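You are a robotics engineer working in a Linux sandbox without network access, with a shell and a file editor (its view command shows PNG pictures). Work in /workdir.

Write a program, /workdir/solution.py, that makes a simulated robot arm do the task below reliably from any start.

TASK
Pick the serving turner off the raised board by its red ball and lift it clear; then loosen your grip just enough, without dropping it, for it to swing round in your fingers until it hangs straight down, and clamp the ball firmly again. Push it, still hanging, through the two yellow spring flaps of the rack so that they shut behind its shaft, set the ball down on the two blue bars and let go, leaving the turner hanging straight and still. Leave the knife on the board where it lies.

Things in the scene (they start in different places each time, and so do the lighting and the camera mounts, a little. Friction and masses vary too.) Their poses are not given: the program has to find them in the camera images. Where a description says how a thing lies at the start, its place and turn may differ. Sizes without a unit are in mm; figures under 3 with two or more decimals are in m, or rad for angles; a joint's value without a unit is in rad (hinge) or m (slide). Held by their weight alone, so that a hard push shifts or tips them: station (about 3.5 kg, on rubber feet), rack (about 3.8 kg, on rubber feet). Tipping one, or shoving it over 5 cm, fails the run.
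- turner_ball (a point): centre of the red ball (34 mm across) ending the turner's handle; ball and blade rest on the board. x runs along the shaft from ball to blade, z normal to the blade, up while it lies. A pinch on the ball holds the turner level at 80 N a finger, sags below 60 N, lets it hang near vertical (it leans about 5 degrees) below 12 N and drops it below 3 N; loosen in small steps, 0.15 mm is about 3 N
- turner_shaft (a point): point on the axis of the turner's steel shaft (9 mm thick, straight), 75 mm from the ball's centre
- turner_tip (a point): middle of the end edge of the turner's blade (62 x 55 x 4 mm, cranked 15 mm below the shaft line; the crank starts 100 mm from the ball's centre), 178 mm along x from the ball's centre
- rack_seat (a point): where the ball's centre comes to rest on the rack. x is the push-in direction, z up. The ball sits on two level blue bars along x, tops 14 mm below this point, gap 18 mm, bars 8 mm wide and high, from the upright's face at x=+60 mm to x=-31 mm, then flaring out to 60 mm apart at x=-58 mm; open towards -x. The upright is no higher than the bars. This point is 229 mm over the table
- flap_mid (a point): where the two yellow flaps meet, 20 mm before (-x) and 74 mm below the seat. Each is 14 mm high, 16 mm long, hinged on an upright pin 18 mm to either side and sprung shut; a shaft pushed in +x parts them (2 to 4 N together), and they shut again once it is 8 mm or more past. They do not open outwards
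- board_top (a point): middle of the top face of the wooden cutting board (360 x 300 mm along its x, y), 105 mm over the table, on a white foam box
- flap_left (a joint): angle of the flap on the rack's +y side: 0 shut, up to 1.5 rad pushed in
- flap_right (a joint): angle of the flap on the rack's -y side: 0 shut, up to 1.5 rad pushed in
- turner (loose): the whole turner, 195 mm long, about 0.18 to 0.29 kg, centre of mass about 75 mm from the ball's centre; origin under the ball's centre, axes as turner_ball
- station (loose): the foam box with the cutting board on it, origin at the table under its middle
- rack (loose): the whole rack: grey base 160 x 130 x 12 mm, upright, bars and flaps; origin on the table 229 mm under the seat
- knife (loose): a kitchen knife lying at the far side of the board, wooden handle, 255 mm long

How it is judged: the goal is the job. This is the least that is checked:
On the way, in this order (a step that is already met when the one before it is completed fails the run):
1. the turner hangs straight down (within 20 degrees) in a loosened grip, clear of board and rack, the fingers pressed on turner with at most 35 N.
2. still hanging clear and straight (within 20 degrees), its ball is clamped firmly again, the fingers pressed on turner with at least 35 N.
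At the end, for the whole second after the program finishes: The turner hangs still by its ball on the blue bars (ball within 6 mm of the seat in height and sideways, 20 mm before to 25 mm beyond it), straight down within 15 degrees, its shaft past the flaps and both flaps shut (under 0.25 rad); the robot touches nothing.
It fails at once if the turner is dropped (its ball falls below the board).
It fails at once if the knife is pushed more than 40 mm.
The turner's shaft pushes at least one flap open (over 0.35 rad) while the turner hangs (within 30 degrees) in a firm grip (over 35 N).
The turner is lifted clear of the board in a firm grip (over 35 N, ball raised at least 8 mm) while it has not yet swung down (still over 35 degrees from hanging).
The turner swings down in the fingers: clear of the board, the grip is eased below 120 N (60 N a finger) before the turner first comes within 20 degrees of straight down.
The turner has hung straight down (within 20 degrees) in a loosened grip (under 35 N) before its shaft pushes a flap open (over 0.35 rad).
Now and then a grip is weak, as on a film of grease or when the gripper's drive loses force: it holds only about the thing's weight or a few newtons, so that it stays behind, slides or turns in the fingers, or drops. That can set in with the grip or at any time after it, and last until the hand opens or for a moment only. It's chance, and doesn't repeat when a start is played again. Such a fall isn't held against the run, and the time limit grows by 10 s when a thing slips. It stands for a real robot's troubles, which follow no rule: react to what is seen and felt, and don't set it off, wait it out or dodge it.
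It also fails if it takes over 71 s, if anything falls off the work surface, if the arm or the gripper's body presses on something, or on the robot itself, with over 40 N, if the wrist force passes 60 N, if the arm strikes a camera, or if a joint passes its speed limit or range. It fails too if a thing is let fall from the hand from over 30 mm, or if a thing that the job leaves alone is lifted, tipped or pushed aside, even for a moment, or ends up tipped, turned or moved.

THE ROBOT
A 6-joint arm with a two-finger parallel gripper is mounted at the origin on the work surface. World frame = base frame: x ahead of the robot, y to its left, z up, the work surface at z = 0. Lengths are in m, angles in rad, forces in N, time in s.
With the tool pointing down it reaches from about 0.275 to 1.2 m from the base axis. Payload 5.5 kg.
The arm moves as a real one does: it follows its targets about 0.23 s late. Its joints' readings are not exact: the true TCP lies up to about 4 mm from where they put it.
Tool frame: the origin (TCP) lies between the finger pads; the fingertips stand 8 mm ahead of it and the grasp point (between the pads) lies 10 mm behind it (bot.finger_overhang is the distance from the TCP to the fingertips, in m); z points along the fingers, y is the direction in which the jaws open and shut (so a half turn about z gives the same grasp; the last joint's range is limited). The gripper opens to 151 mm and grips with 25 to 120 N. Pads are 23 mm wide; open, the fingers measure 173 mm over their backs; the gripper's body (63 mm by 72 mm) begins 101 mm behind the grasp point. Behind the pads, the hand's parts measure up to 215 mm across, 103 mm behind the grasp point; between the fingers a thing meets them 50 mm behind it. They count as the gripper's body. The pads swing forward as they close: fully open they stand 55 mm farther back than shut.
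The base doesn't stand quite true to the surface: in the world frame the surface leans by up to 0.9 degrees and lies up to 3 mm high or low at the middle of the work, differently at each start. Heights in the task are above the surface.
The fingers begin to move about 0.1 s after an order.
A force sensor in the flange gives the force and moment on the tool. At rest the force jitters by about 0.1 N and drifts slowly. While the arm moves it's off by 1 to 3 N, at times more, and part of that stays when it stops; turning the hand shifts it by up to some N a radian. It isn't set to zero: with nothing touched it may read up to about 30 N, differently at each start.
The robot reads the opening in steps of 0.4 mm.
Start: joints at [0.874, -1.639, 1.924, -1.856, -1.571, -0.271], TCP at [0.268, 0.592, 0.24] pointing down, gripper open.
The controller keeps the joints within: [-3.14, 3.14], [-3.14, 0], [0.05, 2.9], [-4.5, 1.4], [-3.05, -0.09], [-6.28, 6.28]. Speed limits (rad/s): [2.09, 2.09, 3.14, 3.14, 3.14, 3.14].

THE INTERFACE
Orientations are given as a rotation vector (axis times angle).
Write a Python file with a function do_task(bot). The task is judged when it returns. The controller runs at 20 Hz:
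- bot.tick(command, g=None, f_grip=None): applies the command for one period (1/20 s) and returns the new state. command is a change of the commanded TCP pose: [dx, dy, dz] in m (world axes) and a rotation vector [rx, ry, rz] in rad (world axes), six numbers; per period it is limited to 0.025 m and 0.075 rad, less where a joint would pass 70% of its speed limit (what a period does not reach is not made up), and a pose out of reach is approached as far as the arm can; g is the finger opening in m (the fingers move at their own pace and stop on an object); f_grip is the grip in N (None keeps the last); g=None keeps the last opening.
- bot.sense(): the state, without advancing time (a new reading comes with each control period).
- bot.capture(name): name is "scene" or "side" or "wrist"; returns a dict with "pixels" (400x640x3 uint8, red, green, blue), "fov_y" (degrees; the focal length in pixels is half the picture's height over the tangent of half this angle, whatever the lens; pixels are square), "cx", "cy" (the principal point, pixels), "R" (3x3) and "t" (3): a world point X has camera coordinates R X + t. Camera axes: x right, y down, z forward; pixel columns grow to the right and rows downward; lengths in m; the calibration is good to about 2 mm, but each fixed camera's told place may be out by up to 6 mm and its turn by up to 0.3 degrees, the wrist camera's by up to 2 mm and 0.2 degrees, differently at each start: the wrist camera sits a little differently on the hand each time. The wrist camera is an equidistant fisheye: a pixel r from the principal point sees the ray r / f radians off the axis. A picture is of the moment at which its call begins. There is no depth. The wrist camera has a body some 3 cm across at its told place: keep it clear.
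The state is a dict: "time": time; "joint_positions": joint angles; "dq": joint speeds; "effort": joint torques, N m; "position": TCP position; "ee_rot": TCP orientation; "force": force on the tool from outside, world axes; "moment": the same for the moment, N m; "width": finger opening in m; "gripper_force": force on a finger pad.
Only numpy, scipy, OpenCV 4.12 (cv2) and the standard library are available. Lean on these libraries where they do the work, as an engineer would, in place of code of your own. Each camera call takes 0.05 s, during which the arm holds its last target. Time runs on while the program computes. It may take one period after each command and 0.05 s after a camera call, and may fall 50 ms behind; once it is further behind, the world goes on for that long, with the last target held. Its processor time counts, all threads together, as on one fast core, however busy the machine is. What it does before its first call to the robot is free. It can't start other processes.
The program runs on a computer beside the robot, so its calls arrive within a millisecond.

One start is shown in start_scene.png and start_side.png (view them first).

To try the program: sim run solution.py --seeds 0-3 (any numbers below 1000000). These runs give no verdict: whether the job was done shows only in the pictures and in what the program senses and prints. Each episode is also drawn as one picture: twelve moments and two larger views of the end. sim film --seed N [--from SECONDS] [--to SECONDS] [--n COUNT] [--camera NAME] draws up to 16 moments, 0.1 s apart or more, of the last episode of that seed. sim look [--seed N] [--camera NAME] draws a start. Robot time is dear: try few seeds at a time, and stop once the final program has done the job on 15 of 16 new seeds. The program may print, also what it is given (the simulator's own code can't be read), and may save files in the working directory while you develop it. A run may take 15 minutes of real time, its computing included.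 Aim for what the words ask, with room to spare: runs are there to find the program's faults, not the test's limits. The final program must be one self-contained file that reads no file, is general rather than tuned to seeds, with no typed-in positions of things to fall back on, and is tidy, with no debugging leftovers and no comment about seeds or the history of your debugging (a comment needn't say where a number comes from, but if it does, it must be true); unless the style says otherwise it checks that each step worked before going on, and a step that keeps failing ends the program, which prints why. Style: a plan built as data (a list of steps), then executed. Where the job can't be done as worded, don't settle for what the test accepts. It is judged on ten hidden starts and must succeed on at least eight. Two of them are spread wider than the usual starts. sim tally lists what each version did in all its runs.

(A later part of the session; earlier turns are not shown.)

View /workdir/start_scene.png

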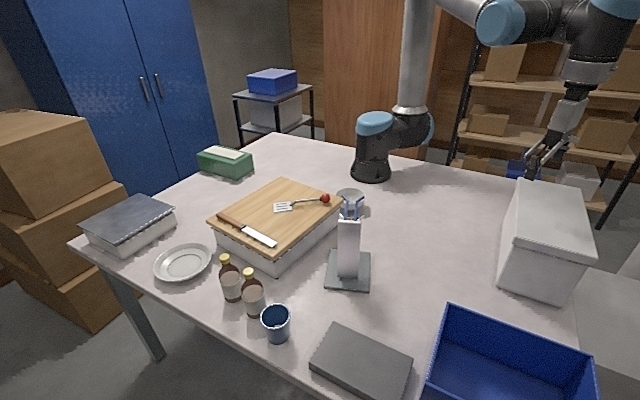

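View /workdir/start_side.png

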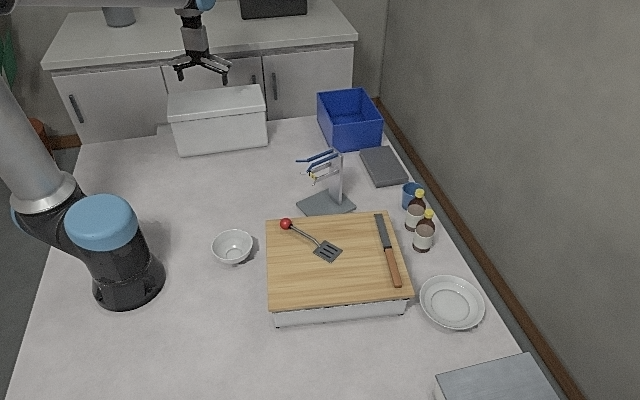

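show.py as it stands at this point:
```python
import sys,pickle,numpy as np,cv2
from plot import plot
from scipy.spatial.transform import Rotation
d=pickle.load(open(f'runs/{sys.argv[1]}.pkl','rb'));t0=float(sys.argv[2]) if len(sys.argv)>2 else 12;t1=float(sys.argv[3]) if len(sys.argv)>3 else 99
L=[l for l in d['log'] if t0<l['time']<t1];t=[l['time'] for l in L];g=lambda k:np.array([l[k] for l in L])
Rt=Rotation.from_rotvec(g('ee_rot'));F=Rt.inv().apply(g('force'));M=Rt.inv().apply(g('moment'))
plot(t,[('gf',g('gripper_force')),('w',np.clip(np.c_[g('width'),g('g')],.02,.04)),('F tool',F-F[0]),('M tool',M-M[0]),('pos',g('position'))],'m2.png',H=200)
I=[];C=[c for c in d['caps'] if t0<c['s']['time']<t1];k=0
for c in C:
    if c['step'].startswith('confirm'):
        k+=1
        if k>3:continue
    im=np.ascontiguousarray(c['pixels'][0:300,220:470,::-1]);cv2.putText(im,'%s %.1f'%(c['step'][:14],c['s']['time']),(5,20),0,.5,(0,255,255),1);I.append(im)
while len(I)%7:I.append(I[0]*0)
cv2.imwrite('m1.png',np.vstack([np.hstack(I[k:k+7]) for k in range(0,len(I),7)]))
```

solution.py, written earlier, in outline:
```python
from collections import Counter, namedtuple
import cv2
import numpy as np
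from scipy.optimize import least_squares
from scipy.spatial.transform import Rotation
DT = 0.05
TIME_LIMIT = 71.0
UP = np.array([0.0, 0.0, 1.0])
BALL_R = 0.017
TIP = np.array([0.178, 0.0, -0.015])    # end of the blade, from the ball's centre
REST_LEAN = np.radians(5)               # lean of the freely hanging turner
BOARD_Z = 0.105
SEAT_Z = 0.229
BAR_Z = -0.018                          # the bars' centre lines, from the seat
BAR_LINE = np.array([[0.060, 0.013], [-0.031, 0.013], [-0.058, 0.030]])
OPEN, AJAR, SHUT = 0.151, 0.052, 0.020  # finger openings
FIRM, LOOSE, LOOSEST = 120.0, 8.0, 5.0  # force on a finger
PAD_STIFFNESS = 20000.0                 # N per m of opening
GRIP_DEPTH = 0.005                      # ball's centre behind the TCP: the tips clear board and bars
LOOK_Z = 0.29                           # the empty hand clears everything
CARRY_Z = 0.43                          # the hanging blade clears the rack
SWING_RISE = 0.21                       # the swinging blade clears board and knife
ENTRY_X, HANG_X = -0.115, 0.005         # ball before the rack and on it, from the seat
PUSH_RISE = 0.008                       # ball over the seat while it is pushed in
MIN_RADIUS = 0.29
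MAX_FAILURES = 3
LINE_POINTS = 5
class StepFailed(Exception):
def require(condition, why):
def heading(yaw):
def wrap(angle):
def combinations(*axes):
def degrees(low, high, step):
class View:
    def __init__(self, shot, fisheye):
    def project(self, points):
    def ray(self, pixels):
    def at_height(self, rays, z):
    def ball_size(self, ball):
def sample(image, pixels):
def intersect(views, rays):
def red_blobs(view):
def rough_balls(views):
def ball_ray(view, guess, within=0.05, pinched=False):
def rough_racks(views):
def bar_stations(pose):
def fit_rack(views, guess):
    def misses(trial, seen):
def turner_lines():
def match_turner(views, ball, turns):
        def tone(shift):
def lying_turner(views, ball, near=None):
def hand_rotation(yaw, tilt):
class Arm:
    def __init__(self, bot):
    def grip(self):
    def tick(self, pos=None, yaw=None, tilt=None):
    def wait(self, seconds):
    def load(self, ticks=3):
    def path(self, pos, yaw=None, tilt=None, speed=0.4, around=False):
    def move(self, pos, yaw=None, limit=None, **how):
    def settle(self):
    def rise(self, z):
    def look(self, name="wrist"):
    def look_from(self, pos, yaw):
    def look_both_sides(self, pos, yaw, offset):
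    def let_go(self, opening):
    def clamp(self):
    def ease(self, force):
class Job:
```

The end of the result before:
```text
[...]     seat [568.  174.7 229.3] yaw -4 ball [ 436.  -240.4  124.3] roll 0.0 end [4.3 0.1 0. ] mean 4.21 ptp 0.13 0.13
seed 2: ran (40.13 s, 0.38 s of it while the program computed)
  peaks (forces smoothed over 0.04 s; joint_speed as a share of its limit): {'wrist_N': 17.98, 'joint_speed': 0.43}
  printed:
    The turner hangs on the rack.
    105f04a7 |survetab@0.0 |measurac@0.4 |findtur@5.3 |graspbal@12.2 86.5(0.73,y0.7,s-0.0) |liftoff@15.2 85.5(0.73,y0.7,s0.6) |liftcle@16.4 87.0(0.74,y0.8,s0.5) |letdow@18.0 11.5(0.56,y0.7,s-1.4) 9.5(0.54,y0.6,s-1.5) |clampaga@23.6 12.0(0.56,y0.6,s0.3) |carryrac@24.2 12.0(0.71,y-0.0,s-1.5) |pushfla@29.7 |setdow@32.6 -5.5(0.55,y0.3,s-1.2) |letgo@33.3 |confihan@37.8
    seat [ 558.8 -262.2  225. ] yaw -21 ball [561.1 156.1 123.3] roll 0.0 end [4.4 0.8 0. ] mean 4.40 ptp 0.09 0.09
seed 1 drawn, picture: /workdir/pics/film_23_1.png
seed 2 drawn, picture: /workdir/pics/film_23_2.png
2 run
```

```bash
cd /workdir; python3 show.py 0d65d9d3 12
```

View /workdir/m1.png

View /workdir/m2.png

View /workdir/pics/film_23_2.png

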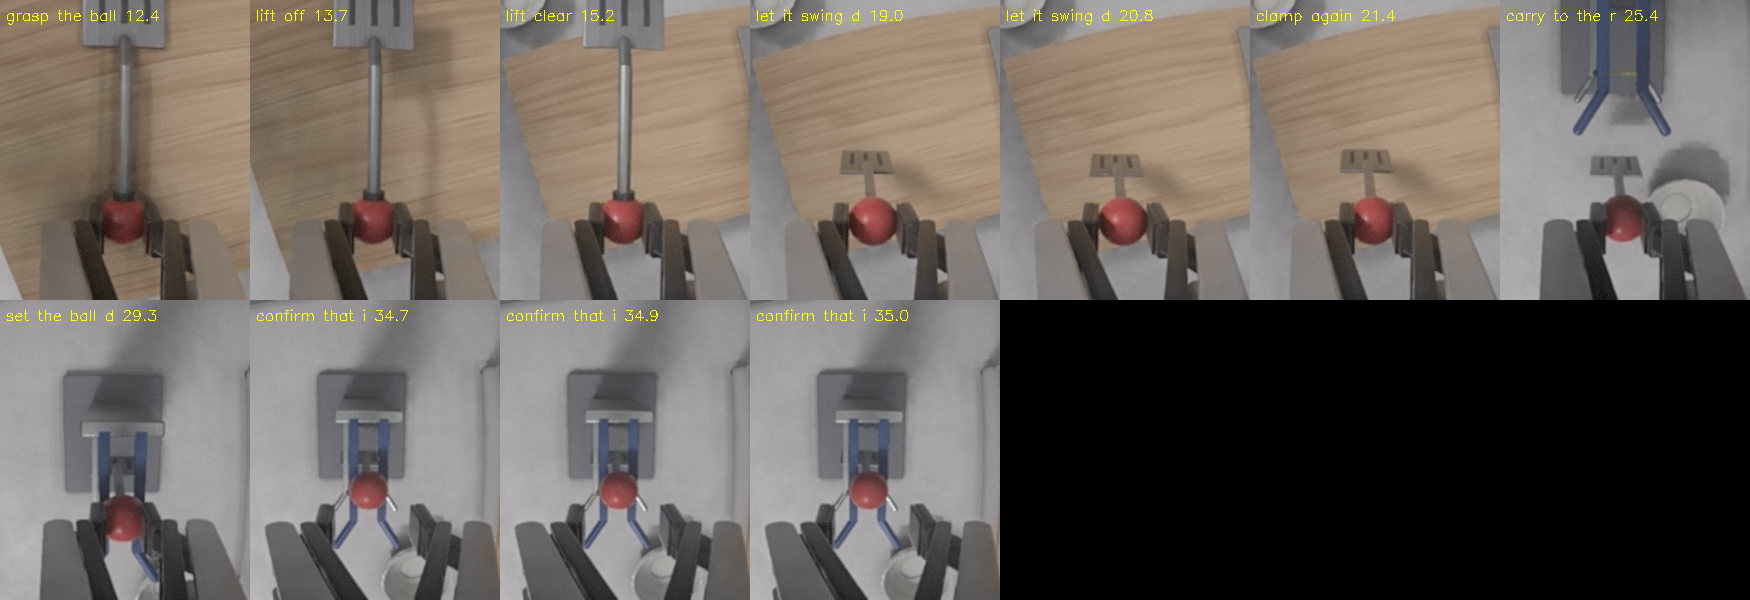

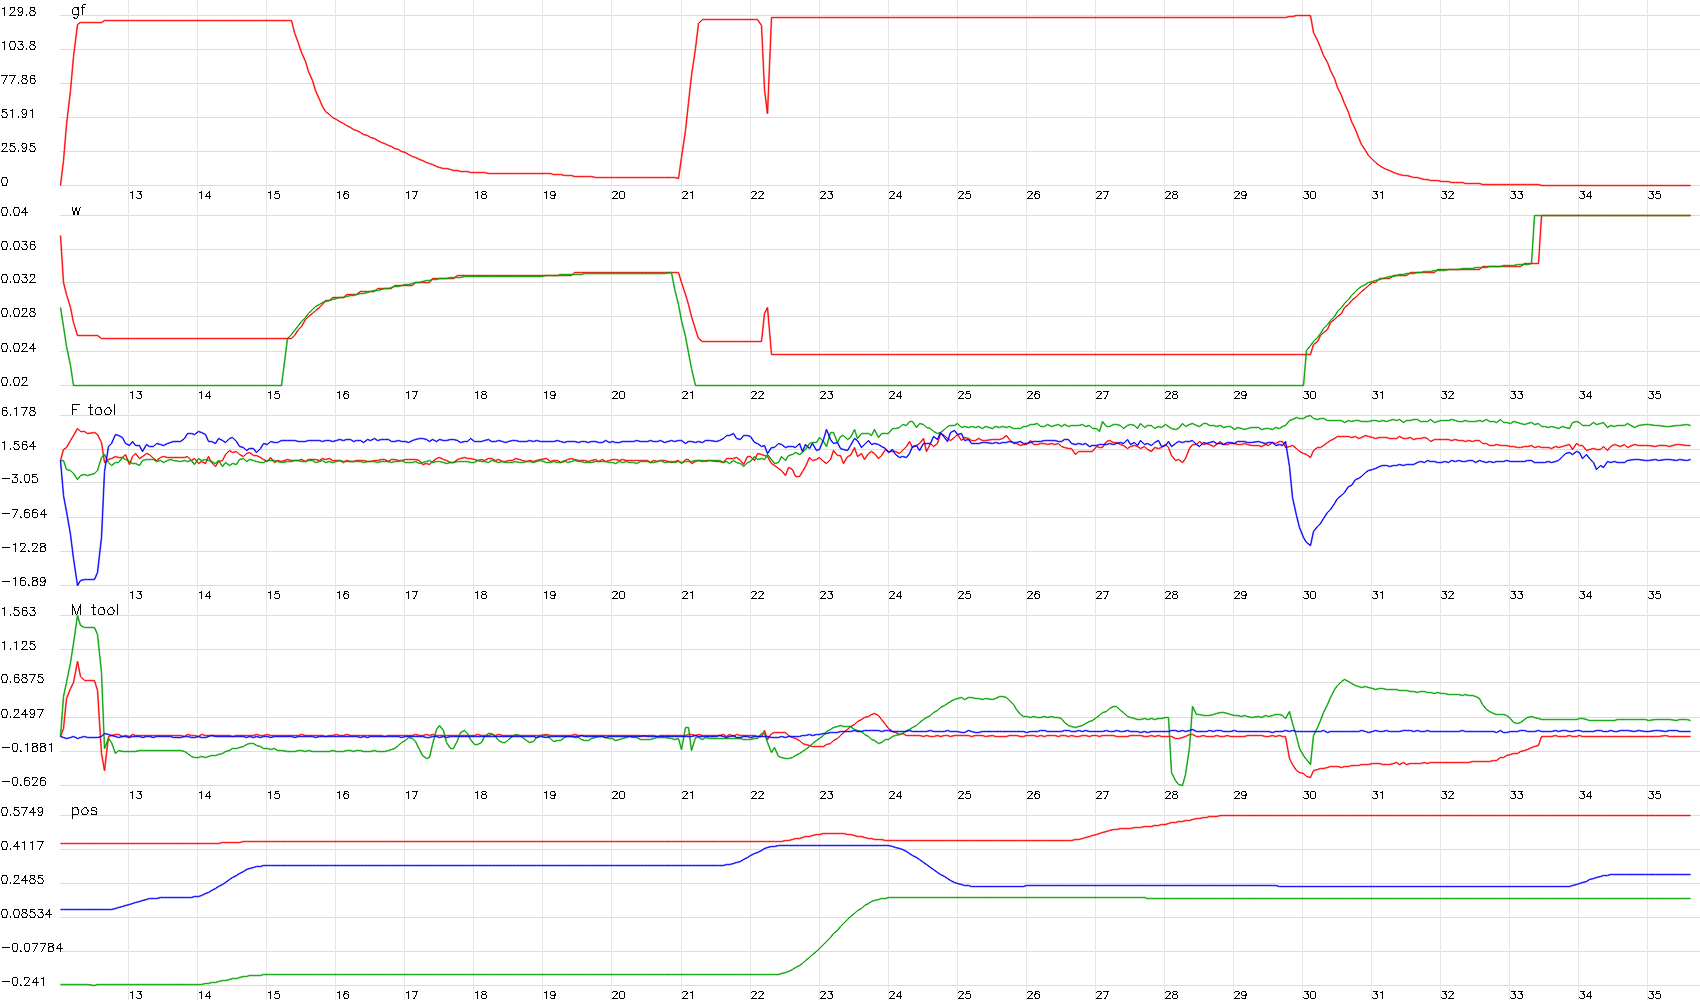

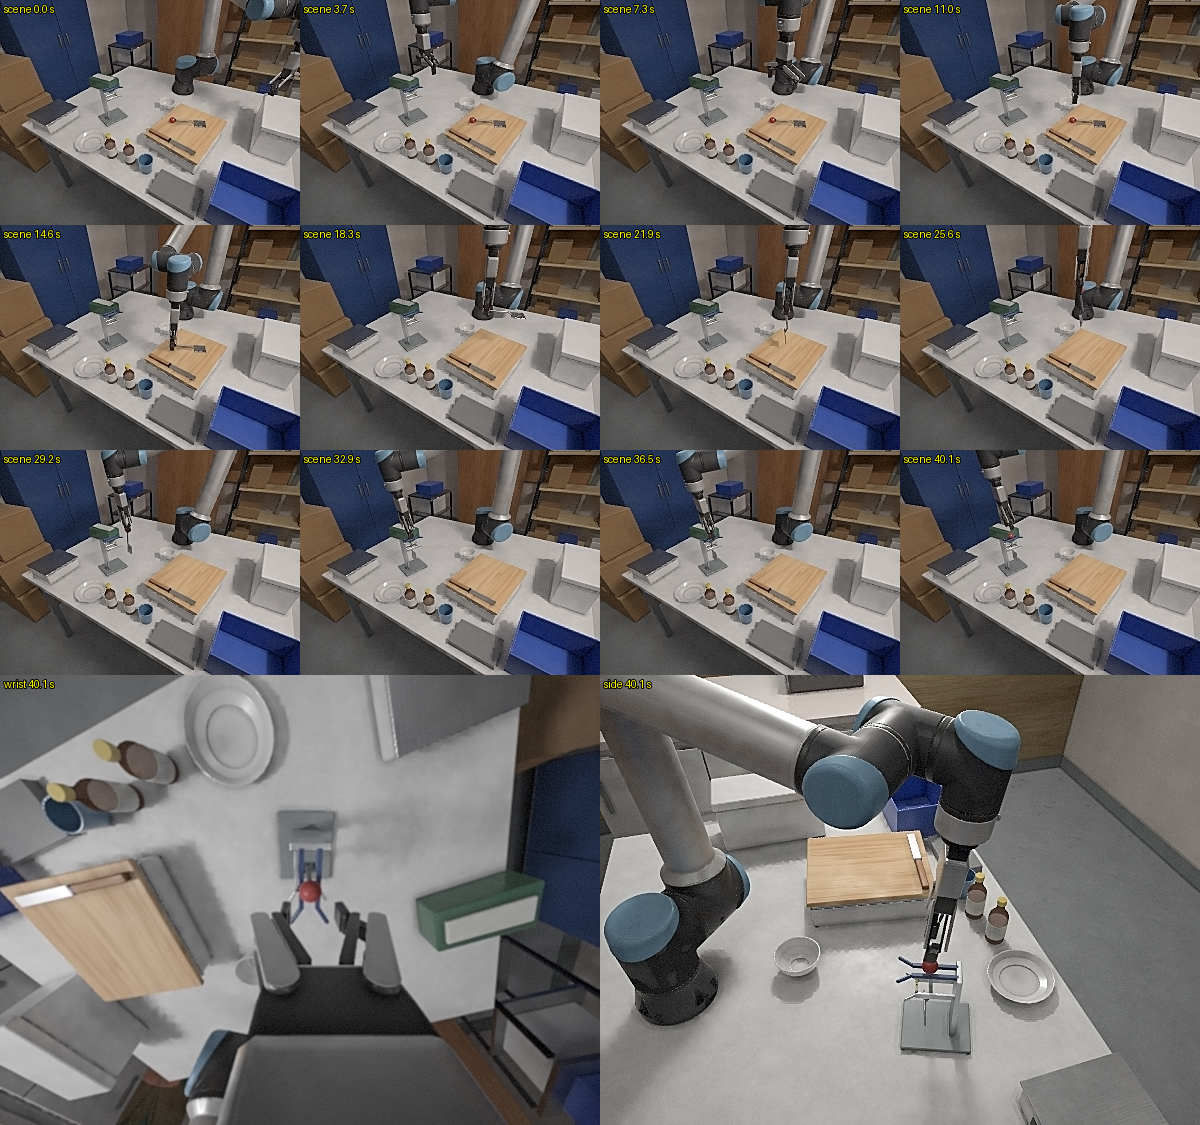

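```bash
cd /workdir; cat > a.py <<'E'
import pickle,glob
from solution import *
np.set_printoptions(precision=1,suppress=True,linewidth=200)
for t in('0d65d9d3','105f04a7'):
    d=pickle.load(open(f'runs/{t}.pkl','rb'));L=[l for l in d['log'] if l['step'].startswith('set')]
    for l in L: print(round(l['time'],2),(l['position']-d['seat'])*1e3,l['force']-L[0]['force'])
    L=[l for l in d['log'] if l['step'].startswith('grasp')];print('grasp',(L[-14]['position']-d['ball'])*1e3,(L[-1]['position']-d['ball'])*1e3)
d=pickle.load(open('data/p1_0ef6c7fb.pkl','rb'));V=[View(d[k],True) for k in('r0','r1')]
I=[]
for z in(.035,.045,.055,.065):
    c=V[0].at_height(V[0].ray([257,245]),z);G=combinations(np.arange(-.09,.09,.0005),np.arange(-.09,.09,.0005),[0]).reshape(360,360,3)+c
    a,b=[sample(v.rgb,v.project(G)).mean(-1) for v in V];I.append(np.dstack([a,b,a]))
cv2.imwrite('m1.png',np.hstack(I)*1.3)
E
python3 a.py
```

View /workdir/m1.png

```text
29.36 [ 6.9 -2.2  5.4] [0. 0. 0.]
29.41 [ 6.9 -2.2  5.4] [-0.1  0.2  0.1]
29.46 [ 6.9 -2.2  5.4] [0.1 0.1 0.3]
29.51 [ 6.9 -2.2  5.4] [0.  0.2 0.2]
29.56 [ 6.9 -2.2  5.4] [0.3 0.2 0.2]
29.61 [ 6.8 -2.2  5.2] [0.3 0.  0.6]
29.66 [ 6.5 -2.2  4.8] [0.5 0.1 0.5]
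29.71 [ 6.  -2.1  4. ] [ 0.5 -0.1  0.5]
29.76 [ 5.4 -2.   3.1] [-0.3 -0.2 -0. ]
29.81 [ 5.  -2.   2.3] [-0.  -1.   3.4]
29.86 [ 4.9 -2.   2. ] [ 0.3 -1.   7.6]
29.91 [ 4.9 -2.   1.8] [-0.1 -1.3 10. ]
29.96 [ 4.9 -2.   1.7] [-0.3 -1.2 11.7]
30.01 [ 4.9 -2.   1.6] [-0.6 -1.2 13.1]
grasp [-0.   0.  -4.5] [ 0.7 -0.6 -3.9]
32.69 [ 6.2 -2.3  1.4] [0. 0. 0.]
32.74 [ 6.2 -2.3  1.4] [-0.3  0.1  0.1]
32.79 [ 6.2 -2.3  1.4] [-0.1  0.1  0. ]
32.84 [ 6.2 -2.3  1.4] [-0.2  0.3  0.1]
32.89 [ 6.2 -2.3  1.4] [-0.2 -0.1  0.2]
32.94 [ 6.2 -2.3  1.2] [ 0.1 -0.3  0.3]
32.99 [ 5.9 -2.2  0.7] [ 0.1 -0.2  0.5]
33.04 [ 5.5 -1.9 -0. ] [0.3 0.1 0.6]
33.09 [ 5.  -1.6 -1. ] [-0.   0.4  0.5]
33.14 [ 4.6 -1.4 -1.7] [1.2 0.7 5.6]
33.19 [ 4.5 -1.4 -2. ] [1.2 1.1 9.6]
33.24 [ 4.5 -1.4 -2.1] [ 0.9  1.3 12.4]
33.29 [ 4.5 -1.5 -2.3] [ 0.8  1.5 14.3]
33.34 [ 4.5 -1.5 -2.3] [ 0.6  1.8 15.4]
grasp [-0.   0.  -4.5] [ 0.8  0.1 -3.9]
[ WARN:0@0.416] global loadsave.cpp:1063 imwrite_ Unsupported depth image for selected encoder is fallbacked to CV_8U.
```

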